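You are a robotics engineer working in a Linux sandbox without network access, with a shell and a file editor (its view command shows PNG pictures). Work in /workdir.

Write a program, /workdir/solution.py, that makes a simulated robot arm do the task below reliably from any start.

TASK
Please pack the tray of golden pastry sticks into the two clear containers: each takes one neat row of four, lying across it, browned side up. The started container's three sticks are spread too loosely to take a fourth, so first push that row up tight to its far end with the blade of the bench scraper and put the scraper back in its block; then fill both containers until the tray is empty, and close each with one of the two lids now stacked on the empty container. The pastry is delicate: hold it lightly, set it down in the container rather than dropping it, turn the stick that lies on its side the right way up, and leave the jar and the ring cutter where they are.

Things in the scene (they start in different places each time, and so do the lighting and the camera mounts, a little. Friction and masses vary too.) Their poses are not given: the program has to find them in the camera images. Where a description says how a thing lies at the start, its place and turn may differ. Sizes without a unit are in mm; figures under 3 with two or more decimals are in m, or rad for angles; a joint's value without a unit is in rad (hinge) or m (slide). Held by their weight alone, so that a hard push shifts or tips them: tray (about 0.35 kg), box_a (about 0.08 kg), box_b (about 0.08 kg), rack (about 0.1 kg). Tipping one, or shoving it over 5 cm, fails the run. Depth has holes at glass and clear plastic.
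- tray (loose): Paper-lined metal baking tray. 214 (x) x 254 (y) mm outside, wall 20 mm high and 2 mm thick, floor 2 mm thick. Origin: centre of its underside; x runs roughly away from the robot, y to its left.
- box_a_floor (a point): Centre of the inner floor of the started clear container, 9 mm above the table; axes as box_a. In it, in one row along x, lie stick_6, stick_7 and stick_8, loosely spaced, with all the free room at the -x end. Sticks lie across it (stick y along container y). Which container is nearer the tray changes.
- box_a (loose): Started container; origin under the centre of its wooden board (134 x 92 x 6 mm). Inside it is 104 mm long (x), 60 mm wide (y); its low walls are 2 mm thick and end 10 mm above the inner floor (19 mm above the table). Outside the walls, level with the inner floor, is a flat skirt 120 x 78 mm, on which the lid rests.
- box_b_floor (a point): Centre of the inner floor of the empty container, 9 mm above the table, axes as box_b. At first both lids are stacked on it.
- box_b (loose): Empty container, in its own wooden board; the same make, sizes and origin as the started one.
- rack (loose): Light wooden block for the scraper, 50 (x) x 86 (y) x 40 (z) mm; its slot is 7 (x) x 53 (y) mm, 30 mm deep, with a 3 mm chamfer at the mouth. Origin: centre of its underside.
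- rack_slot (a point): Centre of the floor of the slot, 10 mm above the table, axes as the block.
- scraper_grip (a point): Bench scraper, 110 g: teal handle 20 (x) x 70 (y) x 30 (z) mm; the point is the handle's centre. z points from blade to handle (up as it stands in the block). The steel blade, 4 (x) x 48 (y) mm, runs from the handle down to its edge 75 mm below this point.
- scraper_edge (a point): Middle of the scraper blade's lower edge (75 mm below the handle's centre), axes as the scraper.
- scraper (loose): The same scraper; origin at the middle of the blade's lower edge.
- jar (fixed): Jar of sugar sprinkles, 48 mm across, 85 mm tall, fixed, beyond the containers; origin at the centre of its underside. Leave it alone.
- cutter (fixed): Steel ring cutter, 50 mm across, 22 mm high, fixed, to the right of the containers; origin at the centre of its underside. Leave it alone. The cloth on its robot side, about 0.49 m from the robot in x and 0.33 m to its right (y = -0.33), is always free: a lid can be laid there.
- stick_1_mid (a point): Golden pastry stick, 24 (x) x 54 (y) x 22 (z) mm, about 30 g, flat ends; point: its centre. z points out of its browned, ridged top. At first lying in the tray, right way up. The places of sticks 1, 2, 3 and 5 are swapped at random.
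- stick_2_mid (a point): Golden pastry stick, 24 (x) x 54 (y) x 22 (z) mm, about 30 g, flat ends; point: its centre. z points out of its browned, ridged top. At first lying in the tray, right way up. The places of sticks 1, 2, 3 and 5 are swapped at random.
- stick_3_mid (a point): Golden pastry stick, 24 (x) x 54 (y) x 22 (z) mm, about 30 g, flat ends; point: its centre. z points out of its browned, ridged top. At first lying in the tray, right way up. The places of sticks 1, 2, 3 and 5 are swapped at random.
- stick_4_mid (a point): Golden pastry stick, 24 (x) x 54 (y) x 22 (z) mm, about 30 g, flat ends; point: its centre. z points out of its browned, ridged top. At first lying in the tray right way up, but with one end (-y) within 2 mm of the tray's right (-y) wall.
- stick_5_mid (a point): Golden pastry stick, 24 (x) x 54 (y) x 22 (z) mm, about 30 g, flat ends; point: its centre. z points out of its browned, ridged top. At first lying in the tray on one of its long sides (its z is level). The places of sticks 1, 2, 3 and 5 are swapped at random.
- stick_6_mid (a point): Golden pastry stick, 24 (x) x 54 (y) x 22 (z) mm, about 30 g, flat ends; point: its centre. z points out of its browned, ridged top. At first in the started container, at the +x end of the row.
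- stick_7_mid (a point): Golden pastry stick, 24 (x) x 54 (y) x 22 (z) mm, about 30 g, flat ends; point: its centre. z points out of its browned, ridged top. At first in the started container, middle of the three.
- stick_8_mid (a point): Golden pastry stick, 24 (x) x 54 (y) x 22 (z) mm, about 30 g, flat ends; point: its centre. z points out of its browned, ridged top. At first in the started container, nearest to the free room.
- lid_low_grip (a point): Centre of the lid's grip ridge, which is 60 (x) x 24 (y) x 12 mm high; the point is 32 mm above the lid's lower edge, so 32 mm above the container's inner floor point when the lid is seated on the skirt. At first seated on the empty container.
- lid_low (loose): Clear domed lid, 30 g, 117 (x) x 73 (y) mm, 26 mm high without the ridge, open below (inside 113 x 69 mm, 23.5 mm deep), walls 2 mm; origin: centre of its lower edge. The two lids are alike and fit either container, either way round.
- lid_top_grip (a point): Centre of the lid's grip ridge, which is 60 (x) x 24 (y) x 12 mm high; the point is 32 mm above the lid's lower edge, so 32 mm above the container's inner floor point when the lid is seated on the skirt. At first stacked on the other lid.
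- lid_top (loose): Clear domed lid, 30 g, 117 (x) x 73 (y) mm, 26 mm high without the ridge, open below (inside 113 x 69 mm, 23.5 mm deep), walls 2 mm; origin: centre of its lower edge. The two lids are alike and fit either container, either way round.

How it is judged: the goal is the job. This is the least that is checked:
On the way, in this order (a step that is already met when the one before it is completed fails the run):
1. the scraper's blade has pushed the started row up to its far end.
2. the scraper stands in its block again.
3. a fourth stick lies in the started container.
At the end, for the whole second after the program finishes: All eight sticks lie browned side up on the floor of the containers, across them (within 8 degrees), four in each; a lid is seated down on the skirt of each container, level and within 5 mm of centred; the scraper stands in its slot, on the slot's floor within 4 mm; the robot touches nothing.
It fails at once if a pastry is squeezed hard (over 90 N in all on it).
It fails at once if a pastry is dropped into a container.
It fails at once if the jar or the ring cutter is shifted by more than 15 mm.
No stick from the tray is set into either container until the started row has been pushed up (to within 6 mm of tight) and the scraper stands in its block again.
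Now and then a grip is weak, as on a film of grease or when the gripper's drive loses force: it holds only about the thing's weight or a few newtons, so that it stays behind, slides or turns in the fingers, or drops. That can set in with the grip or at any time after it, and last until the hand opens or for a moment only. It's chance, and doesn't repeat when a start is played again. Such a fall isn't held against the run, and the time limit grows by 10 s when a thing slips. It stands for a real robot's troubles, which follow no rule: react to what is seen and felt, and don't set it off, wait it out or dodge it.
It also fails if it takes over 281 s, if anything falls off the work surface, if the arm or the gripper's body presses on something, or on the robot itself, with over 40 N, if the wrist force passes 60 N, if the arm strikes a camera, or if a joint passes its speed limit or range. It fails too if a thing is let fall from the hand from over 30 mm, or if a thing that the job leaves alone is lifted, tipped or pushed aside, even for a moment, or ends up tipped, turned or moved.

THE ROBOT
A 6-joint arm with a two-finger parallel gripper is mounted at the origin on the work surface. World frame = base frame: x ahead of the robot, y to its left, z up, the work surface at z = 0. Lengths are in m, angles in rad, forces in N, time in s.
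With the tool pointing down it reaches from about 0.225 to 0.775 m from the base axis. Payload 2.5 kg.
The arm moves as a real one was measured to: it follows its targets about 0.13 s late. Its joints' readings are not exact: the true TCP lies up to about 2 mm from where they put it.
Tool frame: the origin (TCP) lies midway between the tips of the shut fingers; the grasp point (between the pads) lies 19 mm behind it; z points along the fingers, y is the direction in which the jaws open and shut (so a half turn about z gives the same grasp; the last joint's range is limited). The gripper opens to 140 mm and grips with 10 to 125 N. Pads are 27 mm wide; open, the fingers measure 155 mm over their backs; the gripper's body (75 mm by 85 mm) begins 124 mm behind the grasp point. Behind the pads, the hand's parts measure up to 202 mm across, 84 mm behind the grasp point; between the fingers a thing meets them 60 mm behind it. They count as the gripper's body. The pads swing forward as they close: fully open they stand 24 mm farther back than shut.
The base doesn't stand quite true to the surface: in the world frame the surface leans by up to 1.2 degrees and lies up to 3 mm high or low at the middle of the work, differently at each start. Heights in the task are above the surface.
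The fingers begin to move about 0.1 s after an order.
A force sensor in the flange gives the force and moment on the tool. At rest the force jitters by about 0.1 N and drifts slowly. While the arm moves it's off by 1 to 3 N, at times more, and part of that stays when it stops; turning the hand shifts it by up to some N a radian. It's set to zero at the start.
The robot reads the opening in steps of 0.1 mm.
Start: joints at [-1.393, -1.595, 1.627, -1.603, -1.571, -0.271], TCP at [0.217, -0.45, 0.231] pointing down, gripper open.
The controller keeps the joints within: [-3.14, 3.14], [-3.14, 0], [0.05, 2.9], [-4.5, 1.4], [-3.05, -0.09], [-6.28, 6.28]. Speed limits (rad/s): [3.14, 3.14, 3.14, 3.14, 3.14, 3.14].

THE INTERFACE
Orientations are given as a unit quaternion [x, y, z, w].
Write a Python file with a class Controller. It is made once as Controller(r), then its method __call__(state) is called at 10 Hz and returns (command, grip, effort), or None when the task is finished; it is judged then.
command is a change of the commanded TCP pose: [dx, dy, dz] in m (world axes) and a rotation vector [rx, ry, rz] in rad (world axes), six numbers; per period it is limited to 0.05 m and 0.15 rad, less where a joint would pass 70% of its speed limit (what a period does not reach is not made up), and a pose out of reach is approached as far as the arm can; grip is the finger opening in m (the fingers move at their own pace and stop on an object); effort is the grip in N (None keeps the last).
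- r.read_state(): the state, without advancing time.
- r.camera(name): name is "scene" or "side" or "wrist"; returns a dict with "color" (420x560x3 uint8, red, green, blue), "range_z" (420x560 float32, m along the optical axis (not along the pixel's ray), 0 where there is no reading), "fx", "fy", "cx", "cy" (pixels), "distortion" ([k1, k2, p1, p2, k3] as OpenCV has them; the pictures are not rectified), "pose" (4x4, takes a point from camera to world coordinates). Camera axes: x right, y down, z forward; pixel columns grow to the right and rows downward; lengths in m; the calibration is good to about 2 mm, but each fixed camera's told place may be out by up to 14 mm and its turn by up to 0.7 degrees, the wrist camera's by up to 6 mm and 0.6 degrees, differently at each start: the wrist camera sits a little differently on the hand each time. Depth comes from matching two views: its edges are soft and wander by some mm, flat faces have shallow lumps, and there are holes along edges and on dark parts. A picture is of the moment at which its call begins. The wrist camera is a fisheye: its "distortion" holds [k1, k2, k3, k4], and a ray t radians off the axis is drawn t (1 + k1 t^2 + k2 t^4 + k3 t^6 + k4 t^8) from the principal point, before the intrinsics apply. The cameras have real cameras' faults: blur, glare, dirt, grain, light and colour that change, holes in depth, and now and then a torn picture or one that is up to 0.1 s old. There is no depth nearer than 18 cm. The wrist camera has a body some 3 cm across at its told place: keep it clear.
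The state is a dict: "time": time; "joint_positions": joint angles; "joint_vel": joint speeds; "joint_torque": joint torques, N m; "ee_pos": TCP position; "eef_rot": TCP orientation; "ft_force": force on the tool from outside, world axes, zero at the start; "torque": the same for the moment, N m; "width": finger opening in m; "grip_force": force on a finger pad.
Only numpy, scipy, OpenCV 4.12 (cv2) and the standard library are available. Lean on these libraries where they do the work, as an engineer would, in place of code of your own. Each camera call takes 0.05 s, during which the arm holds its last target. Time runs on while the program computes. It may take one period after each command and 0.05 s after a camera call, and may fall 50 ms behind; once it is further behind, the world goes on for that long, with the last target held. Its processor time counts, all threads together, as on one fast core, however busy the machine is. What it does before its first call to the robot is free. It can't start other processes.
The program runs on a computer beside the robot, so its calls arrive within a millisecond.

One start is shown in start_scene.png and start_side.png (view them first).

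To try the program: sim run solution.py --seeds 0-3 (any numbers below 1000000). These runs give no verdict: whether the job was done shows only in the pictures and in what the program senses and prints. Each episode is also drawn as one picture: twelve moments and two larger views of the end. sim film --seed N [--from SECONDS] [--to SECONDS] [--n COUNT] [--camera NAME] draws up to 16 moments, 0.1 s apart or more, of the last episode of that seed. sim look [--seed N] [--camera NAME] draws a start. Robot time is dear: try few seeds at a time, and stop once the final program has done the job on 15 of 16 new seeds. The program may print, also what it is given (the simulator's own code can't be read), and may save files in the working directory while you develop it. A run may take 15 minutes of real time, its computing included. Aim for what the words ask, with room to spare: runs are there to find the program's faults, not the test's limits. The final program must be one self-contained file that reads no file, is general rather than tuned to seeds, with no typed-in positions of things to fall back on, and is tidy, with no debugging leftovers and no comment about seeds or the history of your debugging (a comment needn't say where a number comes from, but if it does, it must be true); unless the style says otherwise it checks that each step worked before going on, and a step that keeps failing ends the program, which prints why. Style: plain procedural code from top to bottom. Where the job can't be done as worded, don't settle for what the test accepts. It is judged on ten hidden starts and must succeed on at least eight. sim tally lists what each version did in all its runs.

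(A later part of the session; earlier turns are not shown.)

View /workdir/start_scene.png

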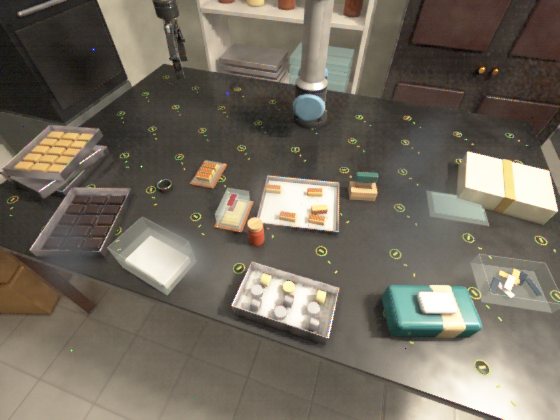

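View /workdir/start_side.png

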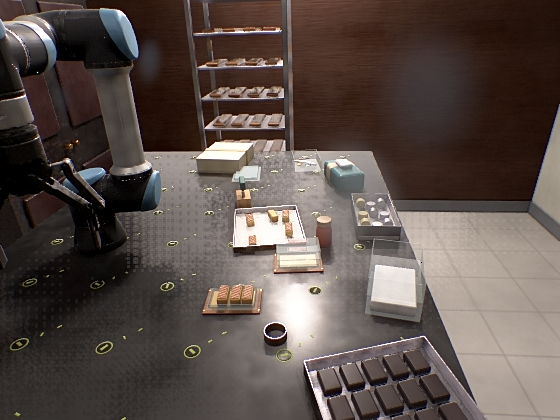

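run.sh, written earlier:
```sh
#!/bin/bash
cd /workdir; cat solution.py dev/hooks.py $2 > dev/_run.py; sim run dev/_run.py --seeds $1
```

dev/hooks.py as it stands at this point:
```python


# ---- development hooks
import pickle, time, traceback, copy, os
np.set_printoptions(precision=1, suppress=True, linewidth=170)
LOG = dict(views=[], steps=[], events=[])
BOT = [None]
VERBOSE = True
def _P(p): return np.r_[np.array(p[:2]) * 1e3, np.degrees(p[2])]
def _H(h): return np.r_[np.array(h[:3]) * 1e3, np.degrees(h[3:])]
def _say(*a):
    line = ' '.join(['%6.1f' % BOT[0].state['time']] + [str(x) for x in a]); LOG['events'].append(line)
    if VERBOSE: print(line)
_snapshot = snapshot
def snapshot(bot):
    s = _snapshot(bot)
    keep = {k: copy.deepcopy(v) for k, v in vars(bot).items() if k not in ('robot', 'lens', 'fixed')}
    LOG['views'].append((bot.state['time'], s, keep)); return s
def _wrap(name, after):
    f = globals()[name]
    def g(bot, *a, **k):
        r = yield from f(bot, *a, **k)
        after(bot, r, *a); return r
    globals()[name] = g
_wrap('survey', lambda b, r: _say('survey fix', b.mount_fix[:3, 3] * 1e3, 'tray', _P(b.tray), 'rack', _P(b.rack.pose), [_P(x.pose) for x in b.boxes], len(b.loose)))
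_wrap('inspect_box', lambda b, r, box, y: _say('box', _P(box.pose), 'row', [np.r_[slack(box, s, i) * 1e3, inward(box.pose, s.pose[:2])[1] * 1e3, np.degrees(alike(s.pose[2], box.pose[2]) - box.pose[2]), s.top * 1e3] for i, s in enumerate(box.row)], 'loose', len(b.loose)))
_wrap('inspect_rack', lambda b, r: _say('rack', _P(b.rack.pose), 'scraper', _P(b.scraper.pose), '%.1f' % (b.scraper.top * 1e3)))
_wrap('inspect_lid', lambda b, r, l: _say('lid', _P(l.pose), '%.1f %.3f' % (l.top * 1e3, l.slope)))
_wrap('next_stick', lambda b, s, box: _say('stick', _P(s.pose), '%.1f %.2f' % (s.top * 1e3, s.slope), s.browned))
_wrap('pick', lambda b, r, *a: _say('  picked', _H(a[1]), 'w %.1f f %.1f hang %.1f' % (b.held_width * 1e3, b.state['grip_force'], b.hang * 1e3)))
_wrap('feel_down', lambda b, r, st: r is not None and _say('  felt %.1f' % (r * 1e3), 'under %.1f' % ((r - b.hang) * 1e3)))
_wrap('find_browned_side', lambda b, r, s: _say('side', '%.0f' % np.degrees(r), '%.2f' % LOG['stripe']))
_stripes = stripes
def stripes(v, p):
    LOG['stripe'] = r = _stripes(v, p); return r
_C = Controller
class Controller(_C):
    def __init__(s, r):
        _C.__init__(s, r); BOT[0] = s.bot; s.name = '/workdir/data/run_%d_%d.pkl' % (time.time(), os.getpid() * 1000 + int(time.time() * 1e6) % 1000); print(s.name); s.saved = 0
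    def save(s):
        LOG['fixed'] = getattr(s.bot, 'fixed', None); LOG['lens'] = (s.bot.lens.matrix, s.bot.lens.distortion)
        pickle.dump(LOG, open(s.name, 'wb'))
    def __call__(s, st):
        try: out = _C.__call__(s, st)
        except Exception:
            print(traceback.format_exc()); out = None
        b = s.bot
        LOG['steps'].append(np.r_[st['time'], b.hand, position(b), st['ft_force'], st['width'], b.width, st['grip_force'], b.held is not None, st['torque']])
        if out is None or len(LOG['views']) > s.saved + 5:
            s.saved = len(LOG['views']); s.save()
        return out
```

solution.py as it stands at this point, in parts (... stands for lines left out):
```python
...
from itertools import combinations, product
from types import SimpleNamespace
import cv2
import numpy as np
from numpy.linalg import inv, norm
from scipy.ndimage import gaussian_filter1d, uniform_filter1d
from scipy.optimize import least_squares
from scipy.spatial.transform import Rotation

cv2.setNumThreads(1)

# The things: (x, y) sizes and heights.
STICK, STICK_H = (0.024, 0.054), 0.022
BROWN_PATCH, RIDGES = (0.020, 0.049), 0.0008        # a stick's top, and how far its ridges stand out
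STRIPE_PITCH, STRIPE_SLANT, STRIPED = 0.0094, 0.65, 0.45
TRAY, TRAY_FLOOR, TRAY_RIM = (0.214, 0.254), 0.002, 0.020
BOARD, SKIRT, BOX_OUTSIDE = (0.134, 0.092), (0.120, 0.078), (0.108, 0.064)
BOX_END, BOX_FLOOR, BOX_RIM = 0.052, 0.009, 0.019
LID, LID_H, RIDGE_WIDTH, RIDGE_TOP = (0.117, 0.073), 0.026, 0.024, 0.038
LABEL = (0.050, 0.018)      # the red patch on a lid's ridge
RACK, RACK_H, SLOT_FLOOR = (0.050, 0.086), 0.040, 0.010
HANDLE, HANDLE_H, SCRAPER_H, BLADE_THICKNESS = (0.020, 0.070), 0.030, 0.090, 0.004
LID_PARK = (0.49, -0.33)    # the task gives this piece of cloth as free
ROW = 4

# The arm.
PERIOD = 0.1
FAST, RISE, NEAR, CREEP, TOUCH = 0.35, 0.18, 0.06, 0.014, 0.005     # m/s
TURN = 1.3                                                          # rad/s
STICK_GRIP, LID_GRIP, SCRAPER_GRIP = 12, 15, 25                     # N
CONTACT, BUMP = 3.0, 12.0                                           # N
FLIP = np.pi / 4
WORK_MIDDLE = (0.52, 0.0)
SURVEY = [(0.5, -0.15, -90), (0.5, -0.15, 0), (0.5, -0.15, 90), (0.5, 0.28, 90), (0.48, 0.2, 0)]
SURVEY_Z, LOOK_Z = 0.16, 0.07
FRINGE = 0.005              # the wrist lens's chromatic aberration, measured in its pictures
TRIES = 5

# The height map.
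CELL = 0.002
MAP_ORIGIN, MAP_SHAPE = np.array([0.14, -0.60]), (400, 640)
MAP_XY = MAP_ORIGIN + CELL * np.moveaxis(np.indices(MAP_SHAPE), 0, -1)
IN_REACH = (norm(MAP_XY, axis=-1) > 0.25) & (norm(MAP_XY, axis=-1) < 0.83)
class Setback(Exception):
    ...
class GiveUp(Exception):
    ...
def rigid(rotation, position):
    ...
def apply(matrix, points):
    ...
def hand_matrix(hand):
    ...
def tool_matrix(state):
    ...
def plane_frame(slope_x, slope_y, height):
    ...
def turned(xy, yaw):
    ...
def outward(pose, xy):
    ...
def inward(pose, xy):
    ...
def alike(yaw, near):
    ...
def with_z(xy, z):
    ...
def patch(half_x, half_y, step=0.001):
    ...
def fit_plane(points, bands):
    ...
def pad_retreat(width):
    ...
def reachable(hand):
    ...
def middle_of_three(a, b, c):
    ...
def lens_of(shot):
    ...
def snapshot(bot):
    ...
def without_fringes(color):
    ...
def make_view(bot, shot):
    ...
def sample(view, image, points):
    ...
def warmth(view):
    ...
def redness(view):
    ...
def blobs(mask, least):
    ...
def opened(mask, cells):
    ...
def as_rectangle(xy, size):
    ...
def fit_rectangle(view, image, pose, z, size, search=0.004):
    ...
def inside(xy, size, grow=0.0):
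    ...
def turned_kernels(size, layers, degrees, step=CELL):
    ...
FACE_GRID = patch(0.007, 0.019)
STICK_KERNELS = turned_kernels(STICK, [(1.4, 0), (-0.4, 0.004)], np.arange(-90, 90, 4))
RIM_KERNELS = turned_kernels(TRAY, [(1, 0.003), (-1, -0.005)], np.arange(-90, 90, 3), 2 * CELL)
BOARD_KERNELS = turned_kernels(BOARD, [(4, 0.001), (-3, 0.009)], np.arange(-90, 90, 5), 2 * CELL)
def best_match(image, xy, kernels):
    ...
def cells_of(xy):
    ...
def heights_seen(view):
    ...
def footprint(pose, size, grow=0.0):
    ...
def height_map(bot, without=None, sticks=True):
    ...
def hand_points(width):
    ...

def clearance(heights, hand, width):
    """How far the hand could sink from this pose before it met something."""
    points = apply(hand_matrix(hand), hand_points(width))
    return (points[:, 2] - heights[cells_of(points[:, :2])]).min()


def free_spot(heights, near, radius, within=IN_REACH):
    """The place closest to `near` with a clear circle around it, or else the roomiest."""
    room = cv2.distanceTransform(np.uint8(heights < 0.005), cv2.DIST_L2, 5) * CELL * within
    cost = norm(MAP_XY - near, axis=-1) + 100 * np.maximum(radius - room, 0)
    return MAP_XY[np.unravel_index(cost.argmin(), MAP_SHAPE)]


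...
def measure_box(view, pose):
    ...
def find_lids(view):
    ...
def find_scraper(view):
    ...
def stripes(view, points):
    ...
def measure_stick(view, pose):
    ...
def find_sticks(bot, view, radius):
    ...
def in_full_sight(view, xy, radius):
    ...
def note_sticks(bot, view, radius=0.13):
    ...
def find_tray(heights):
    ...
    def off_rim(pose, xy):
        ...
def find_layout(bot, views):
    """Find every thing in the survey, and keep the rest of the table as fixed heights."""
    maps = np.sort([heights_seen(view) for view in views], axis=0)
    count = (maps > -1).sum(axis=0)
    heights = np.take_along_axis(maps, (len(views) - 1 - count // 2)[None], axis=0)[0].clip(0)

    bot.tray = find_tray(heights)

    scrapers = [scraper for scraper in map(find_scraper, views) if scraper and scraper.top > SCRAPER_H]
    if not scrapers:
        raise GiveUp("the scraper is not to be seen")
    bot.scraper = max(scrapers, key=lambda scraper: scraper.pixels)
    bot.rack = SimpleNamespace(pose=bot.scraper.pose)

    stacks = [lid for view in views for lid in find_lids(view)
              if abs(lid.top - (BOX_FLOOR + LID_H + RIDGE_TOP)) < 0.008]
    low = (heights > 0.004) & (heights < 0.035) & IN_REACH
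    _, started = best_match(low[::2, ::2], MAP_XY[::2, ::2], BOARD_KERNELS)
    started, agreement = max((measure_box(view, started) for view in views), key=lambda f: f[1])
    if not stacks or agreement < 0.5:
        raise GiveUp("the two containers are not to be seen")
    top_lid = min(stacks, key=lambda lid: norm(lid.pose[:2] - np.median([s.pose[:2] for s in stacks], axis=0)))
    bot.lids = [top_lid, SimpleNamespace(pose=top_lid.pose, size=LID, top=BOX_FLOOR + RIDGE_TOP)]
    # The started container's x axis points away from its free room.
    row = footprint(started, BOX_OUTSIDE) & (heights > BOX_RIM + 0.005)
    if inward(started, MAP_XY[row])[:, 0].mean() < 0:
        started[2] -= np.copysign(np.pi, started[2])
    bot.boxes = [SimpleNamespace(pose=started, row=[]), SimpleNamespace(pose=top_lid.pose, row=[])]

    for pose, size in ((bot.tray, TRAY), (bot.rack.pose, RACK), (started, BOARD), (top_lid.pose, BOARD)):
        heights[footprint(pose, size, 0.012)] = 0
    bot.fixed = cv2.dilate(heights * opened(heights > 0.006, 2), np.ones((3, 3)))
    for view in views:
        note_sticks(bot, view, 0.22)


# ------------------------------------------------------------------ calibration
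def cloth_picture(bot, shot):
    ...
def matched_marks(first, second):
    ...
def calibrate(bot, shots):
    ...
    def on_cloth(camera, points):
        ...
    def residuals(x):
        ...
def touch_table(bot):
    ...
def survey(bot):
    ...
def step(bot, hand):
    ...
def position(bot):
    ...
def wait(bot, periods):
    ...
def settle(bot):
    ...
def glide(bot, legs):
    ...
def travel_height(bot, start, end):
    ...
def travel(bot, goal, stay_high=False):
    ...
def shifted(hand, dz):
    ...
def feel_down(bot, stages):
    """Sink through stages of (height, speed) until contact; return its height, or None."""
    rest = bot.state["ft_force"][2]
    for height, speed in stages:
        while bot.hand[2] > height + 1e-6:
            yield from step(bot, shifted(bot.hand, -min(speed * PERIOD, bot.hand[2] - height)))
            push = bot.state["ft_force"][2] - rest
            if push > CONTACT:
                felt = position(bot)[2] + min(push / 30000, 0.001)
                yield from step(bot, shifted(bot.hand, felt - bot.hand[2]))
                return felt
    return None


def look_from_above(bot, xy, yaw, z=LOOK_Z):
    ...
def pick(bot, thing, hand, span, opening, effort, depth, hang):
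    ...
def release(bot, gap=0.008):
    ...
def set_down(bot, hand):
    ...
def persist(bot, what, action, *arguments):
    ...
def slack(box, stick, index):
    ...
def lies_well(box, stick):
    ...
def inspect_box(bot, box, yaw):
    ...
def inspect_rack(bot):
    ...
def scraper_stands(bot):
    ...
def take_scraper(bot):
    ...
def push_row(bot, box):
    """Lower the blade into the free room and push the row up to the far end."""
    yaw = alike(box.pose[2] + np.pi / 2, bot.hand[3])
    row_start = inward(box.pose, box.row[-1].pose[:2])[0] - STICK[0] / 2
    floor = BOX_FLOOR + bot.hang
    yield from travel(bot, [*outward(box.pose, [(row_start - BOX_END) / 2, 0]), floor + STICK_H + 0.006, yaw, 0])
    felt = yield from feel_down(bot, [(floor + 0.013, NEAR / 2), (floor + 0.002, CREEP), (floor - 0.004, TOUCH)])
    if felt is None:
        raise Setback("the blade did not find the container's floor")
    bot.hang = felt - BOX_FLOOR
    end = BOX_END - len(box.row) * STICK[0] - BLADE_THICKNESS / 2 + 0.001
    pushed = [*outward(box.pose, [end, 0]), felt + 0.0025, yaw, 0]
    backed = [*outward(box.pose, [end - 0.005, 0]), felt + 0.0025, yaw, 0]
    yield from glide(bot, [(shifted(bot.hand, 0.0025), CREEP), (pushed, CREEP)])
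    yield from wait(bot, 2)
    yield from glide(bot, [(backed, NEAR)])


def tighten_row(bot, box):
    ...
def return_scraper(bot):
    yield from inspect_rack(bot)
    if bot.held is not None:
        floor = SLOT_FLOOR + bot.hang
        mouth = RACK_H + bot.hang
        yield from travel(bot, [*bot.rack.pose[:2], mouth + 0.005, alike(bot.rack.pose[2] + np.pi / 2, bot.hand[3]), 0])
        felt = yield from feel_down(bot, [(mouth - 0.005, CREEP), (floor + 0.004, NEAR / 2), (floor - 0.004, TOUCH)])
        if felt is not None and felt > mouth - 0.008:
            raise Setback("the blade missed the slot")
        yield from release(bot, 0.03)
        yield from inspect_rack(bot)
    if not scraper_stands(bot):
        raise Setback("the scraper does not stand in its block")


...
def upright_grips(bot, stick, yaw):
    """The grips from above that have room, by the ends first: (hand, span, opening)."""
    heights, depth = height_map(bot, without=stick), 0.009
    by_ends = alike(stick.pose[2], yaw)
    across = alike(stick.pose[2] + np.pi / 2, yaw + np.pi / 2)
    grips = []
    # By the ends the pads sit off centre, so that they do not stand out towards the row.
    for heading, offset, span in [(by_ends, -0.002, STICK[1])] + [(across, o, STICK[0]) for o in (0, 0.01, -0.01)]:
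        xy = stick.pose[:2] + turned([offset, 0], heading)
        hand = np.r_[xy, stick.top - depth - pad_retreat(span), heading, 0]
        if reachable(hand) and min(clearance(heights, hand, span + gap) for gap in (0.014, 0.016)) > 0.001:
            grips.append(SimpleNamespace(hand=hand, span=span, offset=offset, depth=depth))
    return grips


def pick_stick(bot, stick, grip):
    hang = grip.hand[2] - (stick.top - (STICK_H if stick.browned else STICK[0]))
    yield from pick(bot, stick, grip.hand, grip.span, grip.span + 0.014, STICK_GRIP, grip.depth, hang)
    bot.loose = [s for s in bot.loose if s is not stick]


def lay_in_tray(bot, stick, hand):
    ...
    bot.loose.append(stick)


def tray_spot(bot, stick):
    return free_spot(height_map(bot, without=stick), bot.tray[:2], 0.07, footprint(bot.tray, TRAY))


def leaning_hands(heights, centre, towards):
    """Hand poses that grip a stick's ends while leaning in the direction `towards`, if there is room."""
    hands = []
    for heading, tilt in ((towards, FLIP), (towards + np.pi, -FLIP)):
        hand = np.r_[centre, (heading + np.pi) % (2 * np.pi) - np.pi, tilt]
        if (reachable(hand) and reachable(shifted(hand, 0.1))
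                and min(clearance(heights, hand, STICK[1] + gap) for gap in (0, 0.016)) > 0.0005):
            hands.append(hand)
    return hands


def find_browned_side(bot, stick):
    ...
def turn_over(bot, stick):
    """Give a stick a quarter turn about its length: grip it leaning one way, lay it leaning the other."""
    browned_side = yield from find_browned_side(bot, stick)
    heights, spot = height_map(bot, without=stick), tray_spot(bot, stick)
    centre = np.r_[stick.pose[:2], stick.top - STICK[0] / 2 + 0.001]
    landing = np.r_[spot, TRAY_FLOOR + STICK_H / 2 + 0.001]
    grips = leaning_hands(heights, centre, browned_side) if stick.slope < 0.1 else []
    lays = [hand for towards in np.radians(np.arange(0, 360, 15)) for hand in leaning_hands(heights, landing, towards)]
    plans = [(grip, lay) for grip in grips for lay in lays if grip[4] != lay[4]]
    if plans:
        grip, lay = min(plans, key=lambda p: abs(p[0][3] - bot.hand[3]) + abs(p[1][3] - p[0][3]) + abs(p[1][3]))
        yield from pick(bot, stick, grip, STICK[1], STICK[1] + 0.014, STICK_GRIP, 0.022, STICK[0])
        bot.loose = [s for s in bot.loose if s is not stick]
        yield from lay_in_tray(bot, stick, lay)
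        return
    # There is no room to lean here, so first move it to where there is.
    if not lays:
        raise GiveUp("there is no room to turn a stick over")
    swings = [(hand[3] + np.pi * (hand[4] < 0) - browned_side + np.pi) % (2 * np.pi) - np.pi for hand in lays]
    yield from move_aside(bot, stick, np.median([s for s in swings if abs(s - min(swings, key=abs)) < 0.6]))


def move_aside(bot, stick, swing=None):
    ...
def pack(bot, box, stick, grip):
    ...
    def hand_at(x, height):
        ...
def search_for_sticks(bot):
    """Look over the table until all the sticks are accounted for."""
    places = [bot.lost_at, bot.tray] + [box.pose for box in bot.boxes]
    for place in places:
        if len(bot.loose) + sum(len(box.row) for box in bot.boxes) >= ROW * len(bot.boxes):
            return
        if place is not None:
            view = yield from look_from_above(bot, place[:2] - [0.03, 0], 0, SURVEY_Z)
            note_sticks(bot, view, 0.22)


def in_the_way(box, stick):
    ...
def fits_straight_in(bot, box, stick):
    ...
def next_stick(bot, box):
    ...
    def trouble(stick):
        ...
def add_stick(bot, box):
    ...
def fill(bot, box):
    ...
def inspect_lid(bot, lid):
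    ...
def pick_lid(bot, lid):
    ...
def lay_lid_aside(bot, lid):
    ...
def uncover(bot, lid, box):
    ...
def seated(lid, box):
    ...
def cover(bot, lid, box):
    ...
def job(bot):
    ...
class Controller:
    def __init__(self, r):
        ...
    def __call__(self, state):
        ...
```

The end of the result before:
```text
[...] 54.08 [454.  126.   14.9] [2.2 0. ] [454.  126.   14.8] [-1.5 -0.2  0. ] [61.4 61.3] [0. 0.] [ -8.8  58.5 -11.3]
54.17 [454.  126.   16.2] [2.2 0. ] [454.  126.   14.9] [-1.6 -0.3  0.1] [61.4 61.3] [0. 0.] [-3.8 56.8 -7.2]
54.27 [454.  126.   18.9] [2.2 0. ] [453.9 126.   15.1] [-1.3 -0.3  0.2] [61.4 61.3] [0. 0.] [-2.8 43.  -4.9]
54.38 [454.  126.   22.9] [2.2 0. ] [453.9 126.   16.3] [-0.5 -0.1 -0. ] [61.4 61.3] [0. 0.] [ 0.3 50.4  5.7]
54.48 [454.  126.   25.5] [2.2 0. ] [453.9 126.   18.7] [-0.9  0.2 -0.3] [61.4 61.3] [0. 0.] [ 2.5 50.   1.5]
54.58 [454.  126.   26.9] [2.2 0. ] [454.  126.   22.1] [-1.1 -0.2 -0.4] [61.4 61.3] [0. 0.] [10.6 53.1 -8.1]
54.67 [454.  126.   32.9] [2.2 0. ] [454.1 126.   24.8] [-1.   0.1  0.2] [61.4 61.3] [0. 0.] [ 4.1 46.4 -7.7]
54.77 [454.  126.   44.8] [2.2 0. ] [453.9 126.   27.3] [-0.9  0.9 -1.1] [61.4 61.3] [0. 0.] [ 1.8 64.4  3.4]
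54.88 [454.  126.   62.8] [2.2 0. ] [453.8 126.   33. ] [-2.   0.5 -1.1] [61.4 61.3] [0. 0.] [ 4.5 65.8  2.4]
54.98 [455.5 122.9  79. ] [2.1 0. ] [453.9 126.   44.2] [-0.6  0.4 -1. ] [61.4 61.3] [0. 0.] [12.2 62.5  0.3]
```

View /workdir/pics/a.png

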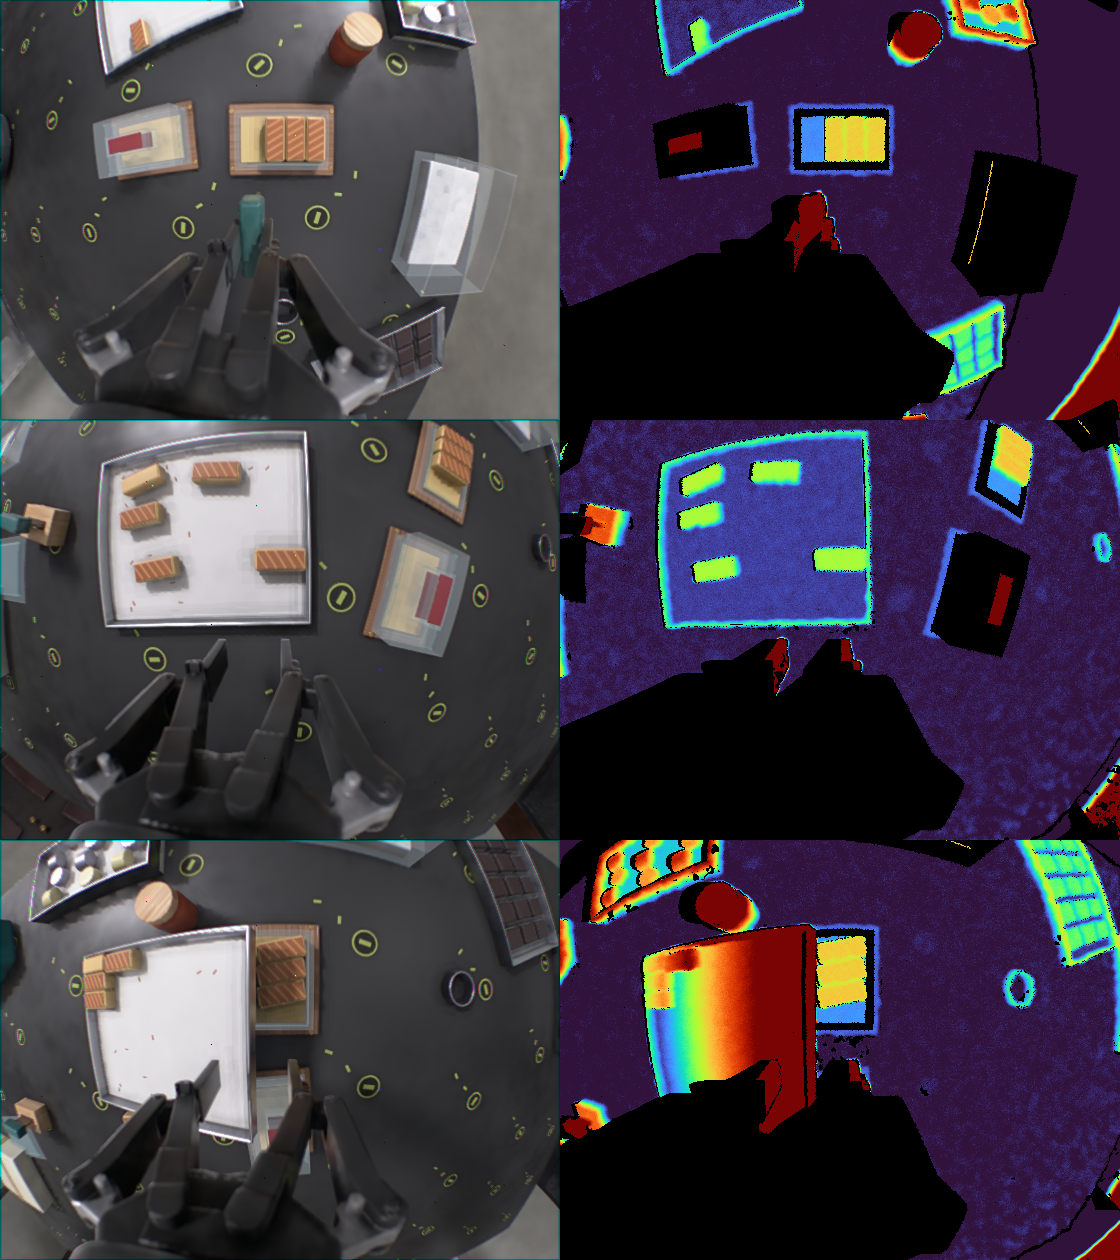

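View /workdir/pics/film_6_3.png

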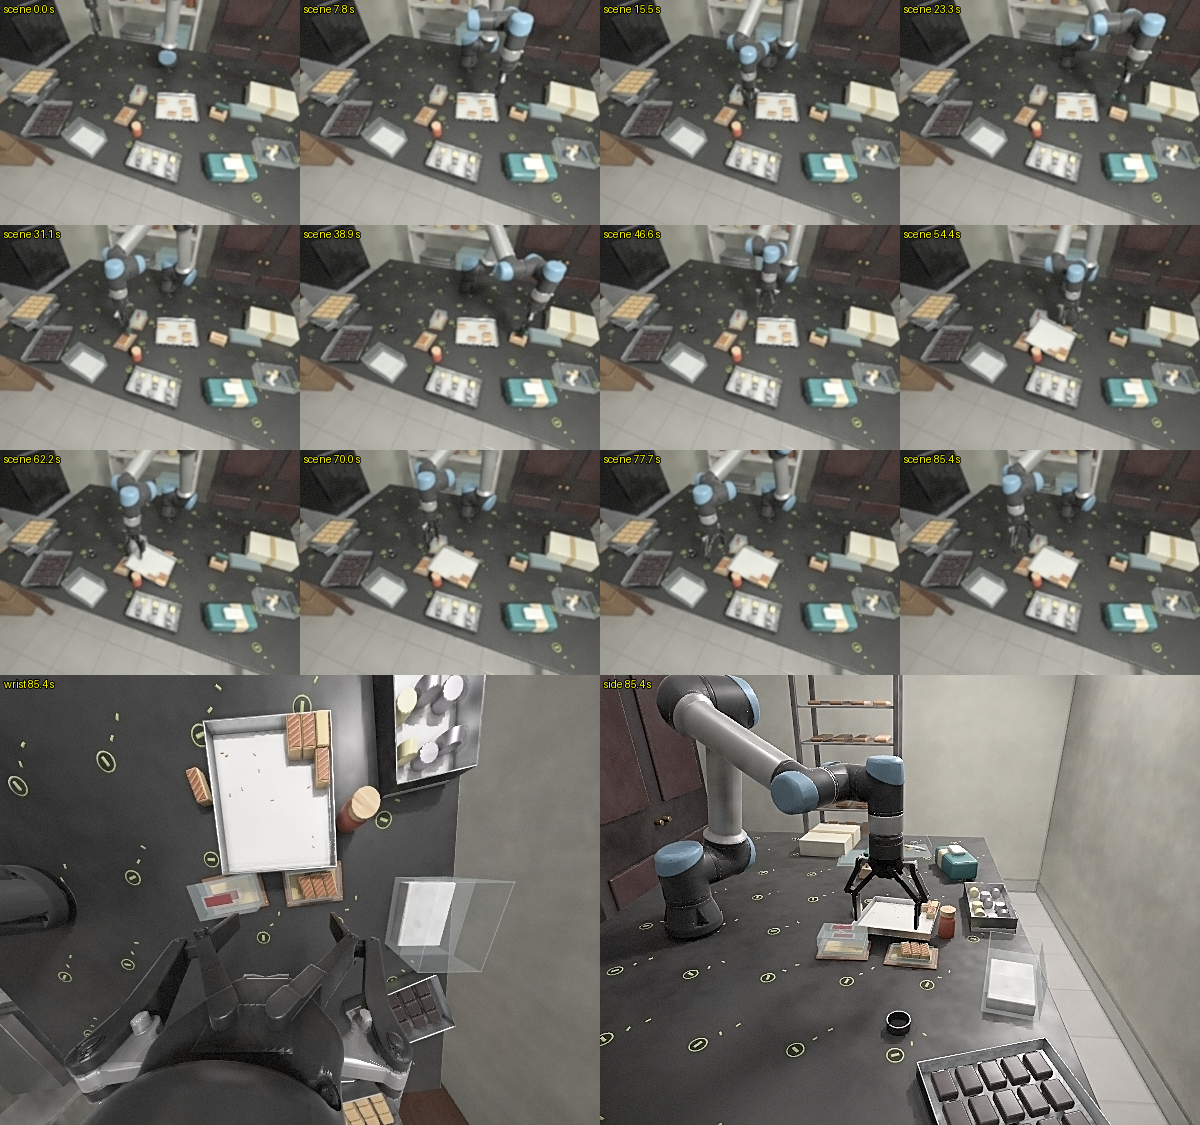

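```bash
cd /workdir; python3 - <<'E'
s=open('solution.py').read()
s=s.replace("0.0094, 0.65, 0.45","0.0094, 0.65, 0.3")
s=s.replace('''def free_spot(''','''def can_grip(maps, hand, span):
    """Whether the open hand fits in at this pose, and can close without pinching a wall."""
    everything, walls = maps
    return (reachable(hand) and clearance(everything, hand, span + GAP) > 0.001
            and min(clearance(walls, hand, span + gap) for gap in (0, GAP + 0.002)) > 0.001)


def grip_maps(bot, stick):
    return height_map(bot, without=stick), height_map(bot, sticks=False)


def free_spot(''')
s=s.replace("FLIP = np.pi / 4\n","GAP = 0.014                 # how much wider than a stick the fingers open\nFLIP = np.pi / 4\n")
s=s.replace("heights, depth = height_map(bot, without=stick), 0.009","maps, depth = grip_maps(bot, stick), 0.009")
s=s.replace("if reachable(hand) and min(clearance(heights, hand, span + gap) for gap in (0.014, 0.016)) > 0.001:","if can_grip(maps, hand, span):")
s=s.replace('''        if (reachable(hand) and reachable(shifted(hand, 0.1))
                and min(clearance(heights, hand, STICK[1] + gap) for gap in (0, 0.016)) > 0.0005):''','''        if reachable(shifted(hand, 0.1)) and can_grip(maps, hand, STICK[1]):''')
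s=s.replace("def leaning_hands(heights,","def leaning_hands(maps,").replace("leaning_hands(heights,","leaning_hands(maps,")
s=s.replace("heights, spot = height_map(bot, without=stick), tray_spot","maps, spot = grip_maps(bot, stick), tray_spot")
s=s.replace("grip.span + 0.014","grip.span + GAP").replace("STICK[1] + 0.014","STICK[1] + GAP")
s=s.replace('''                yield from step(bot, shifted(bot.hand, felt - bot.hand[2]))
''','''                yield from step(bot, shifted(bot.hand, felt - bot.hand[2]))
                yield from wait(bot, 2)
''')
s=s.replace("note_sticks(bot, view, 0.22)\n\n\n# ---","note_sticks(bot, view, 0.24)\n\n\n# ---")
s=s.replace("[(floor + 0.013, NEAR / 2), (floor + 0.002, CREEP), (floor - 0.004, TOUCH)]","[(floor + 0.015, NEAR / 2), (floor + 0.004, CREEP), (floor - 0.004, TOUCH)]")
s=s.replace("(floor + 0.004, NEAR / 2), (floor - 0.004, TOUCH)]","(floor + 0.008, NEAR / 2), (floor + 0.003, CREEP),\n                                          (floor - 0.004, TOUCH)]")
open('solution.py','w').write(s)
s=open('dev/hooks.py').read()
s=s.replace("    s = _snapshot(bot)\n","    t0 = time.time(); s = _snapshot(bot); LOG['render'] = LOG.get('render', 0) + time.time() - t0\n")
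s=s.replace("        if out is None or len","        if out is None: print('real %.0f render %.0f views %d' % (time.time() - T0, LOG['render'], len(LOG['views'])))\n        if out is None or len")
s=s.replace("BOT = [None]","BOT = [None]; T0 = time.time()")
open('dev/hooks.py','w').write(s)
E
time dev/run.sh 3-6
```

```text
seed 3: ran (155.58 s, 4.68 s of it while the program computed)
  peaks (forces smoothed over 0.04 s; joint_speed as a share of its limit): {'wrist_N': 16.96, 'joint_speed': 0.5}
  printed:
    /workdir/data/run_1799225932_13416869.pkl
      15.7   felt 0.3 under 0.3
      15.7 survey fix [-1.7  0.  -0.3] tray [460.5 183.6  14.6] rack [450.7 437.   -7.9] [array([ 631.6, -102. ,   -4.7]), array([452.5, -82.4,   0.8])] 6
      18.1 rack [449.7 436.4  -7.5] scraper [450.  436.7  -7.6] 101.2
      22.1   picked [449.7 436.7  73.   82.5   0. ] w 18.9 f 26.4 hang 63.0
      25.1 box [ 631.2 -101.7   -4.6] row [array([ 2.7,  0.5, -0.6, 30.5]), array([ 7. ,  0.7,  0.6, 30.7]), array([13.3,  0. ,  0.3, 30.6])] loose 3
      29.3   felt 71.2 under 8.2
      32.8 box [ 632.  -101.6   -4.3] row [array([-0.4, -0. , -0.1, 30.6]), array([-0.4,  0.6, -0.1, 30.7]), array([ 0. , -0.1, -0.4, 30.7])] loose 3
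      35.6 rack [450.  436.3  -7.8] scraper [450.  436.7  -7.6] 101.2
      39.4   felt 73.3 under 11.1
      41.2 rack [449.7 436.4  -7.4] scraper [450.1 435.2  -8.1] 101.2
      43.3 box [ 632.3 -102.4   -4.9] row [array([-0.4,  0.7,  0.5, 31.1]), array([ 0.9,  0.9, -0.1, 31. ]), array([-0.2,  0.1,  0. , 31.1])] loose 3
      46.9 stick [529.2 168.7   8.4] 24.6 0.01 True
      50.2   picked [527.2 168.4  13.1   8.4   0. ] w 53.2 f 12.5 hang 10.5
      54.7   felt 20.0 under 9.5
      56.5 box [ 632.  -102.3   -4.7] row [array([-0.8,  0.5,  0.7, 31. ]), array([ 0.8,  0.7,  0.7, 30.9]), array([-0.4,  0.2,  0.6, 31.2]), array([ 2.6, -0.2,  0.5, 31.1])] loose 4
      58.0 lid [452.7 -82.8   0.7] 74.1 0.008
      61.4   picked [452.7 -82.8  65.1   0.7   0. ] w 22.9 f 16.1 hang 29.0
      65.3   felt 39.0 under 10.0
      67.0 lid [ 631.7 -102.6   -5. ] 47.7 0.005
      68.3 lid [452.7 -82.8   0.4] 48.1 0.007
      71.7   picked [452.7 -82.8  39.1   0.4   0. ] w 22.9 f 15.9 hang 29.0
      74.6   felt 30.4 under 1.4
      76.8 box [453.  -83.5   0.4] row [] loose 4
      78.2 stick [447.   77.8  14. ] 24.7 0.01 True
      82.6   picked [447.   77.8  15.4 104.    0. ] w 23.2 f 11.8 hang 12.7
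      86.5   felt 22.6 under 9.8
      89.1 box [453.7 -83.7   0.2] row [array([ 0.5,  0.2,  0.1, 31.5])] loose 3
      90.8 stick [409.7 215.   19.1] 25.0 0.01 True
      94.2   picked [407.9 214.4  13.5  19.1   0. ] w 53.3 f 12.4 hang 10.5
      98.5   felt 20.3 under 9.8
     100.2 box [453.5 -83.7   0.4] row [array([-0.2, -0.1, -0.1, 31.5]), array([ 0.9, -0.7, -0.5, 31.5])] loose 2
     102.0 stick [467.6 250.3  18.4] 24.9 0.00 True
     105.3   picked [465.7 249.6  13.4  18.4   0. ] w 53.2 f 12.5 hang 10.5
     109.7   felt 20.4 under 9.9
     111.4 box [453.3 -83.8   0.2] row [array([-0.3,  0.2,  0.2, 31.6]), array([ 0.6, -0.3, -0.8, 31.5]), array([ 1.2, -0.3, -0.3, 31.6])] loose 1
     113.2 stick [512.3 259.8  23.1] 26.7 0.02 False
     114.4 side 23 0.80
     118.2   picked [510.4 259.   15.2  23.1   0. ] w 53.6 f 12.0 hang 12.5
     120.8   felt 15.5 under 3.0
     122.5 stick [461.9 185.   30.8] 26.7 0.03 False
     123.8 side 31 0.85
     128.3   picked [461.9 185.   15.7  30.8  45. ] w 53.2 f 12.0 hang 24.0
     132.3   felt 15.7 under -8.3
     134.5 stick [463.4 182.6 -30.1] 24.6 0.00 True
     137.8   picked [461.6 183.6  13.1 -30.1   0. ] w 53.3 f 12.4 hang 10.5
     141.7   felt 20.2 under 9.7
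     143.3 box [453.2 -83.7   0.3] row [array([-0.3, -0.1, -0.2, 31.5]), array([ 0.1, -0.6, -1. , 31.5]), array([ 1. , -0.4, -0.3, 31.6]), array([ 3.6, -0.3, -0. , 31.6])] loose 0
     144.9 lid [ 489.7 -330.5   -0.3] 39.0 0.008
     148.2   picked [ 489.7 -330.5   30.    -0.3    0. ] w 22.9 f 15.8 hang 29.0
     152.3   felt 39.2 under 10.2
     154.1 lid [453.4 -84.1   0.1] 48.1 0.009
    Both containers are packed and closed after 154 s.
    real 218 render 63 views 32
seed 4: ran (158.86 s, 4.51 s of it while the program computed)
  peaks (forces smoothed over 0.04 s; joint_speed as a share of its limit): {'wrist_N': 17.46, 'joint_speed': 0.58}
  printed:
    /workdir/data/run_1799225932_13418590.pkl
      15.1   felt 7.5 under 7.5
      15.1 survey fix [-0.9  2.5 -7.1] tray [504.2 121.2   9.3] rack [633.7 344.5  16.1] [array([ 575.7, -280.4,   -4.7]), array([ 430.4, -143.2,   -0.6])] 8
      17.8 rack [633.  344.3  16.3] scraper [632.3 344.8  16.1] 100.4
      21.7   picked [632.8 345.   73.  106.3   0. ] w 18.9 f 26.4 hang 63.0
      24.5 box [ 575.1 -279.8   -4.3] row [array([ 1.1, -0.6, -0.4, 30.8]), array([ 8.6, -0.3,  0.6, 30.8]), array([13.1,  0.6,  0.2, 30.6])] loose 5
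      28.1   felt 72.1 under 9.1
      31.6 box [ 575.9 -280.    -4.4] row [array([-0.9, -0.1, -0.2, 30.9]), array([-0.6, -0.3,  0.2, 30.9]), array([-0.7,  0.7, -0.1, 31. ])] loose 5
      34.3 rack [632.8 344.4  16. ] scraper [632.3 344.8  16.1] 100.4
      38.3   felt 73.2 under 10.2
      40.0 rack [632.8 344.2  15.9] scraper [632.9 343.4  16. ] 100.3
      42.3 box [ 576.2 -280.5   -4.1] row [array([-1. , -0.9, -0. , 31.2]), array([-0.8, -0.4, -0.7, 31.2]), array([-1.2,  0.8, -1.2, 31.3])] loose 5
      44.5 stick [561.2 101.7   6.9] 24.3 0.00 True
      47.8   picked [559.3 101.5  12.9   6.9   0. ] w 53.3 f 12.3 hang 10.5
      52.6   felt 20.2 under 9.7
      54.4 box [ 575.8 -280.5   -4.3] row [array([-1.3, -0.5,  0.2, 31.1]), array([-1.5, -0.5, -0.9, 31.2]), array([-2.1,  1.5, -0.4, 31.3]), array([ 1.6, -0.8, -1.2, 31.2])] loose 4
      55.9 lid [ 430.8 -143.8   -0.7] 74.1 0.003
      59.1   picked [ 430.8 -143.8   65.1   -0.7    0. ] w 22.9 f 16.1 hang 29.0
    64 s, closing the started container: the lid did not go down onto the skirt
      67.4   felt 26.2 under -2.8
      69.2 box [ 576.6 -280.4   -4.5] row [array([-0.3, -0.3, -0.1, 31.2]), array([-0.3, -0.3, -0.4, 31.3]), array([-0. ,  0.6, -0.3, 31.3]), array([ 2.8, -0.8,  1. , 31.3])] loose 4
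      70.6 lid [ 429.7 -344.3   -0.4] 39.1 0.002
      73.9   picked [ 429.7 -344.3   30.1   -0.4    0. ] w 22.9 f 15.8 hang 29.0
      77.8   felt 38.9 under 9.9
      79.5 lid [ 576.7 -280.9   -3.7] 47.8 0.002
      80.9 lid [ 430.6 -143.8   -0.9] 48.1 0.009
      84.2   picked [ 430.6 -143.8   39.1   -0.9    0. ] w 22.9 f 15.7 hang 29.0
      87.0   felt 30.5 under 1.5
      89.1 box [ 430.8 -144.3   -0.2] row [] loose 4
      90.6 stick [473.2  16.5   9.3] 24.5 0.01 True
      94.8   picked [473.2  16.5  15.2  99.3   0. ] w 23.2 f 11.9 hang 12.7
      98.8   felt 22.5 under 9.7
     101.3 box [ 431.6 -144.5   -0.1] row [array([ 0. ,  0.1,  0. , 31.5])] loose 3
     103.3 stick [561.2 196.    9.2] 24.5 0.00 True
     106.6   picked [559.3 195.6  13.    9.2   0. ] w 53.2 f 12.6 hang 10.5
     111.0   felt 20.3 under 9.8
     112.7 box [ 431.3 -144.6   -0.3] row [array([-0.5,  0.2, -0.2, 31.5]), array([ 1.1, -0.5, -0.1, 31.5])] loose 2
     114.4 stick [455.7 152.5  18.8] 24.6 0.00 True
     117.7   picked [453.8 151.8  13.2  18.8   0. ] w 53.2 f 12.5 hang 10.5
     122.0   felt 20.4 under 9.9
     123.6 box [ 431.1 -144.6   -0.4] row [array([-0.7,  0.1,  0.1, 31.5]), array([ 0.7, -0.2, -0.6, 31.5]), array([ 2.1, -0.5,  0.4, 31.5])] loose 1
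     125.4 stick [516.4 187.8  16.2] 26.4 0.01 False
     126.7 side 16 0.92
     131.4   picked [516.4 187.8  15.4  16.2  45. ] w 53.2 f 12.1 hang 24.0
     135.6   felt 15.1 under -8.9
     137.9 stick [507.8 120.6 -30.4] 24.4 0.00 True
     141.3   picked [506.1 121.6  12.9 -30.4   0. ] w 53.3 f 12.4 hang 10.5
     145.3   felt 20.3 under 9.8
     146.9 box [ 431.2 -144.7   -0.2] row [array([-0.4,  0.1, -0.4, 31.6]), array([ 0.7, -0.3, -1. , 31.5]), array([ 2.2, -0.5, -0.6, 31.6]), array([ 4.4, -0.2,  0.2, 31.6])] loose 0
     148.4 lid [ 430.4 -342.3   -0.2] 39.2 0.004
     151.7   picked [ 430.4 -342.3   30.2   -0.2    0. ] w 22.9 f 15.8 hang 29.0
     155.6   felt 39.2 under 10.2
     157.3 lid [ 430.9 -145.4   -0.6] 48.1 0.002
    Both containers are packed and closed after 157 s.
    real 258 render 69 views 31
seed 5: ran (157.05 s, 5.45 s of it while the program computed)
  peaks (forces smoothed over 0.04 s; joint_speed as a share of its limit): {'wrist_N': 13.53, 'joint_speed': 0.48}
  printed:
    /workdir/data/run_1799225932_13424073.pkl
      15.3   felt 4.6 under 4.6
      15.3 survey fix [-2.7  4.5 -3.7] tray [540.2 218.8  20.4] rack [472.8 424.8  -4. ] [array([522.7, -84.4,  -6.3]), array([ 466.3, -224.5,   -3.8])] 7
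      17.8 rack [472.  423.6  -3.6] scraper [472.  424.4  -3.4] 100.8
      21.8   picked [472.  424.4  73.   86.4   0. ] w 19.8 f 31.8 hang 63.0
      24.4 box [523.1 -84.5  -6.5] row [array([ 2.6, -0.2,  0.6, 30.6]), array([ 9. , -0.1, -0.8, 30.8]), array([11.7, -0.6, -0.4, 30.6])] loose 4
      28.0   felt 74.0 under 11.0
      31.7 box [524.7 -84.6  -6.5] row [array([ 0.3, -0.4,  0.3, 30.4]), array([ 0.3,  0.1,  0.2, 30.7]), array([ 0.6, -0.9, -0.1, 30.6])] loose 4
      34.2 rack [471.7 423.9  -3.7] scraper [472.  424.4  -3.4] 100.8
      38.0   felt 75.6 under 10.6
      39.8 rack [472.  423.8  -4. ] scraper [472.1 425.2  -3.6] 100.8
      42.1 box [524.3 -85.   -6.6] row [array([-0. , -0.2, -0. , 31.3]), array([ 0. ,  0.4, -0.1, 31.3]), array([ 0.3, -0.6, -0.2, 31.3])] loose 4
      45.3 stick [594.4 209.8  20.4] 24.2 0.01 True
      48.6   picked [592.6 209.1  12.8  20.4   0. ] w 53.2 f 12.6 hang 10.5
      52.8   felt 20.1 under 9.6
      54.4 box [524.3 -84.5  -6.3] row [array([-0.2, -0.7, -0.4, 31.3]), array([ 0.2, -0. , -0.3, 31.4]), array([ 0.3, -1.1, -0.3, 31.3]), array([ 3.2, -0.9, -0.7, 31.3])] loose 4
      55.9 lid [ 466.5 -224.6   -3.5] 74.0 0.012
      59.1   picked [ 466.5 -224.6   65.    -3.5    0. ] w 22.9 f 16.1 hang 29.0
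      63.0   felt 39.1 under 10.1
      64.8 lid [524.2 -84.5  -5.9] 47.8 0.008
      66.1 lid [ 466.4 -224.6   -3.9] 48.0 0.014
      69.4   picked [ 466.4 -224.6   39.    -3.9    0. ] w 22.9 f 15.8 hang 29.0
      72.0   felt 30.3 under 1.3
      74.0 box [ 465.2 -224.3   -3.6] row [] loose 4
      75.7 stick [525.7 108.3  21.6] 24.2 0.01 True
      80.0   picked [525.7 108.3  15.  111.6   0. ] w 23.2 f 12.0 hang 12.7
      84.7   felt 22.2 under 9.5
      87.3 box [ 465.2 -224.7   -3.7] row [array([-0.1, -0.2, -0.1, 31.5])] loose 3
      89.3 stick [479.3 230.   24.3] 24.6 0.01 True
      92.6   picked [477.5 229.2  13.1  24.3   0. ] w 53.3 f 12.5 hang 10.5
      97.4   felt 20.2 under 9.7
      99.1 box [ 465.2 -224.4   -3.6] row [array([-0.1, -0.4, -0. , 31.4]), array([ 1.4, -1. ,  0.4, 31.5])] loose 2
     101.2 stick [541.4 284.9  23.2] 24.5 0.01 True
     104.5   picked [539.6 284.1  13.1  23.2   0. ] w 53.2 f 12.6 hang 10.5
     109.6   felt 20.3 under 9.8
     111.2 box [ 465.4 -224.5   -3.5] row [array([ 0.1, -0.7, -0.6, 31.4]), array([ 1.5, -0.7, -0. , 31.5]), array([ 2.2, -0.4, -0.8, 31.4])] loose 1
     113.5 stick [574.9 302.6  20.7] 26.4 0.00 False
     115.3 side 21 0.90
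     119.1   picked [573.1 301.8  14.9  20.7   0. ] w 53.5 f 12.1 hang 12.5
     122.2   felt 15.2 under 2.7
     123.8 stick [541.9 217.3 -32.2] 26.2 0.01 False
     125.1 side -32 0.89
     129.6   picked [541.9 217.3  15.2 -32.2  45. ] w 53.2 f 12.1 hang 24.0
     133.6   felt 14.8 under -9.2
     135.9 stick [543.3 216.8 -30.2] 24.3 0.01 True
     139.2   picked [541.6 217.8  12.8 -30.2   0. ] w 53.2 f 12.6 hang 10.5
     143.8   felt 20.2 under 9.7
     145.4 box [ 465.5 -224.4   -3.6] row [array([ 0.2, -0.6, -0.6, 31.4]), array([ 1.6, -0.8,  0. , 31.5]), array([ 2.2, -0.4, -0.6, 31.4]), array([ 4.4, -0.7,  0.2, 31.5])] loose 0
     146.7 lid [ 489.6 -352.6    0.7] 39.0 0.010
     150.0   picked [ 489.6 -352.6   30.     0.7    0. ] w 22.9 f 15.8 hang 29.0
     153.8   felt 39.2 under 10.2
     155.5 lid [ 466.1 -224.8   -4.2] 48.0 0.011
    Both containers are packed and closed after 156 s.
    real 232 render 73 views 32
seed 6: ran (156.65 s, 4.35 s of it while the program computed)
  peaks (forces smoothed over 0.04 s; joint_speed as a share of its limit): {'wrist_N': 12.41, 'joint_speed': 0.67}
  printed:
    /workdir/data/run_1799225932_13420969.pkl
      16.2   felt -2.0 under -2.0
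      16.2 survey fix [-3.  -1.1  1.7] tray [451.5 286.3  -0.2] rack [486.2 491.3 -16.1] [array([ 541.7, -123.6,   -2.4]), array([ 609.9, -293.3,    4.9])] 7
      18.7 rack [486.3 490.7 -14.9] scraper [486.3 490.2 -15.9] 101.1
      22.7   picked [486.2 490.2  73.   75.1   0. ] w 18.9 f 26.5 hang 63.0
      25.7 box [ 541.6 -123.8   -2.1] row [array([ 0.7, -2.6, -0.1, 30.7]), array([ 6.3, -0.7,  0.7, 30.7]), array([13. , -0.7, -0. , 30.6])] loose 4
      29.7   felt 71.5 under 8.5
      33.4 box [ 542.6 -123.7   -2.1] row [array([-0.8, -1.2, -0.2, 30.5]), array([-0.3, -0.8, -0.6, 30.6]), array([-0.1, -0.9, -0.4, 30.7])] loose 4
      36.2 rack [486.9 490.7 -16.2] scraper [486.3 490.2 -15.9] 101.1
      40.0   felt 73.2 under 10.8
      41.8 rack [486.2 490.3 -15.5] scraper [487.2 490.6 -16.6] 101.1
      44.4 box [ 542.3 -123.9   -2.3] row [array([-0.9, -0.7, -0.3, 31.2]), array([-0.6, -0.9, -0.3, 31.2]), array([ 0.2, -0.8, -0.3, 31.3])] loose 4
      48.0 stick [509.9 257.8  -3.2] 24.5 0.01 True
      51.4   picked [507.9 257.9  13.   -3.2   0. ] w 53.3 f 12.1 hang 10.5
      55.6   felt 20.1 under 9.5
      57.2 box [ 542.6 -124.2   -2.5] row [array([-0.6, -0.6,  0.4, 31.2]), array([-0.3, -0.8, -0.2, 31.2]), array([-0.2, -0.7,  0.1, 31.3]), array([ 3.9, -0. , -0.4, 31.2])] loose 4
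      58.8 lid [ 609.8 -293.     5. ] 73.6 0.008
      62.1   picked [ 609.8 -293.    64.6    5.     0. ] w 22.9 f 16.1 hang 29.0
      66.0   felt 38.9 under 9.9
      67.7 lid [ 542.8 -124.7   -2.8] 47.8 0.006
      69.0 lid [ 609.6 -293.     5.6] 47.6 0.003
      72.3   picked [ 609.6 -293.    38.6    5.6    0. ] w 22.9 f 15.8 hang 29.0
      74.9   felt 30.2 under 1.2
      76.6 box [ 609.1 -292.5    4.7] row [] loose 4
      79.0 stick [412.  187.3   1.6] 24.7 0.01 True
      83.4   picked [412.  187.3  15.5  91.6   0. ] w 23.2 f 9.3 hang 12.7
      89.3   felt 18.6 under 5.8
      92.0 box [ 608.9 -292.7    4.4] row [array([-0.5,  0.4, -0.1, 31.1])] loose 3
      94.8 stick [514.  346.    2.6] 24.7 0.01 True
      98.2   picked [512.  345.9  13.2   2.6   0. ] w 53.2 f 12.6 hang 10.5
     103.7   felt 19.9 under 9.4
     105.6 box [ 609.1 -292.2    4.9] row [array([-0.5, -0.8, -0.1, 31.1]), array([ 1.8, -1.4, -0.3, 31.2])] loose 2
     108.5 stick [399.6 333.   -4.9] 24.9 0.01 True
     111.9   picked [397.6 333.2  13.4  -4.9   0. ] w 53.3 f 12.4 hang 10.5
     117.5   felt 19.9 under 9.4
     119.2 box [ 608.9 -292.4    4.7] row [array([-0.5, -0.4, -0.2, 31. ]), array([ 1.3, -0.6,  0. , 31.2]), array([ 1.6, -0.4,  0.3, 31.1])] loose 1
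     122.1 stick [475.7 345.7  -5.7] 26.6 0.01 False
     123.9 side -6 0.87
     128.6   picked [475.7 345.7  15.6  -5.7  45. ] w 53.2 f 12.0 hang 24.0
     132.6   felt 15.8 under -8.2
     134.8 stick [456.  286.2  -0.3] 24.7 0.01 True
     138.2   picked [454.  286.2  13.3  -0.3   0. ] w 53.2 f 12.5 hang 10.5
     143.3   felt 20.0 under 9.5
     144.9 box [ 608.9 -292.7    4.5] row [array([-0.7,  0.2,  0.2, 31. ]), array([ 1.2, -0.6,  1.5, 31. ]), array([ 1.6,  0.1,  0.4, 31.1]), array([ 4.5, -0.2,  0.1, 31.1])] loose 0
     146.2 lid [ 466.3 -330.8    0.1] 39.0 0.005
     149.5   picked [ 466.3 -330.8   30.     0.1    0. ] w 22.9 f 15.9 hang 29.0
     153.4   felt 38.8 under 9.8
     155.2 lid [ 608.7 -292.8    4.2] 47.7 0.009
    Both containers are packed and closed after 155 s.
    real 247 render 71 views 30
seed 3 drawn, picture: /workdir/pics/film_10_3.png
seed 4 drawn, picture: /workdir/pics/film_10_4.png
seed 5 drawn, picture: /workdir/pics/film_10_5.png
seed 6 drawn, picture: /workdir/pics/film_10_6.png
4 run

real	4m24.380s
user	0m0.046s
sys	0m0.008s
```

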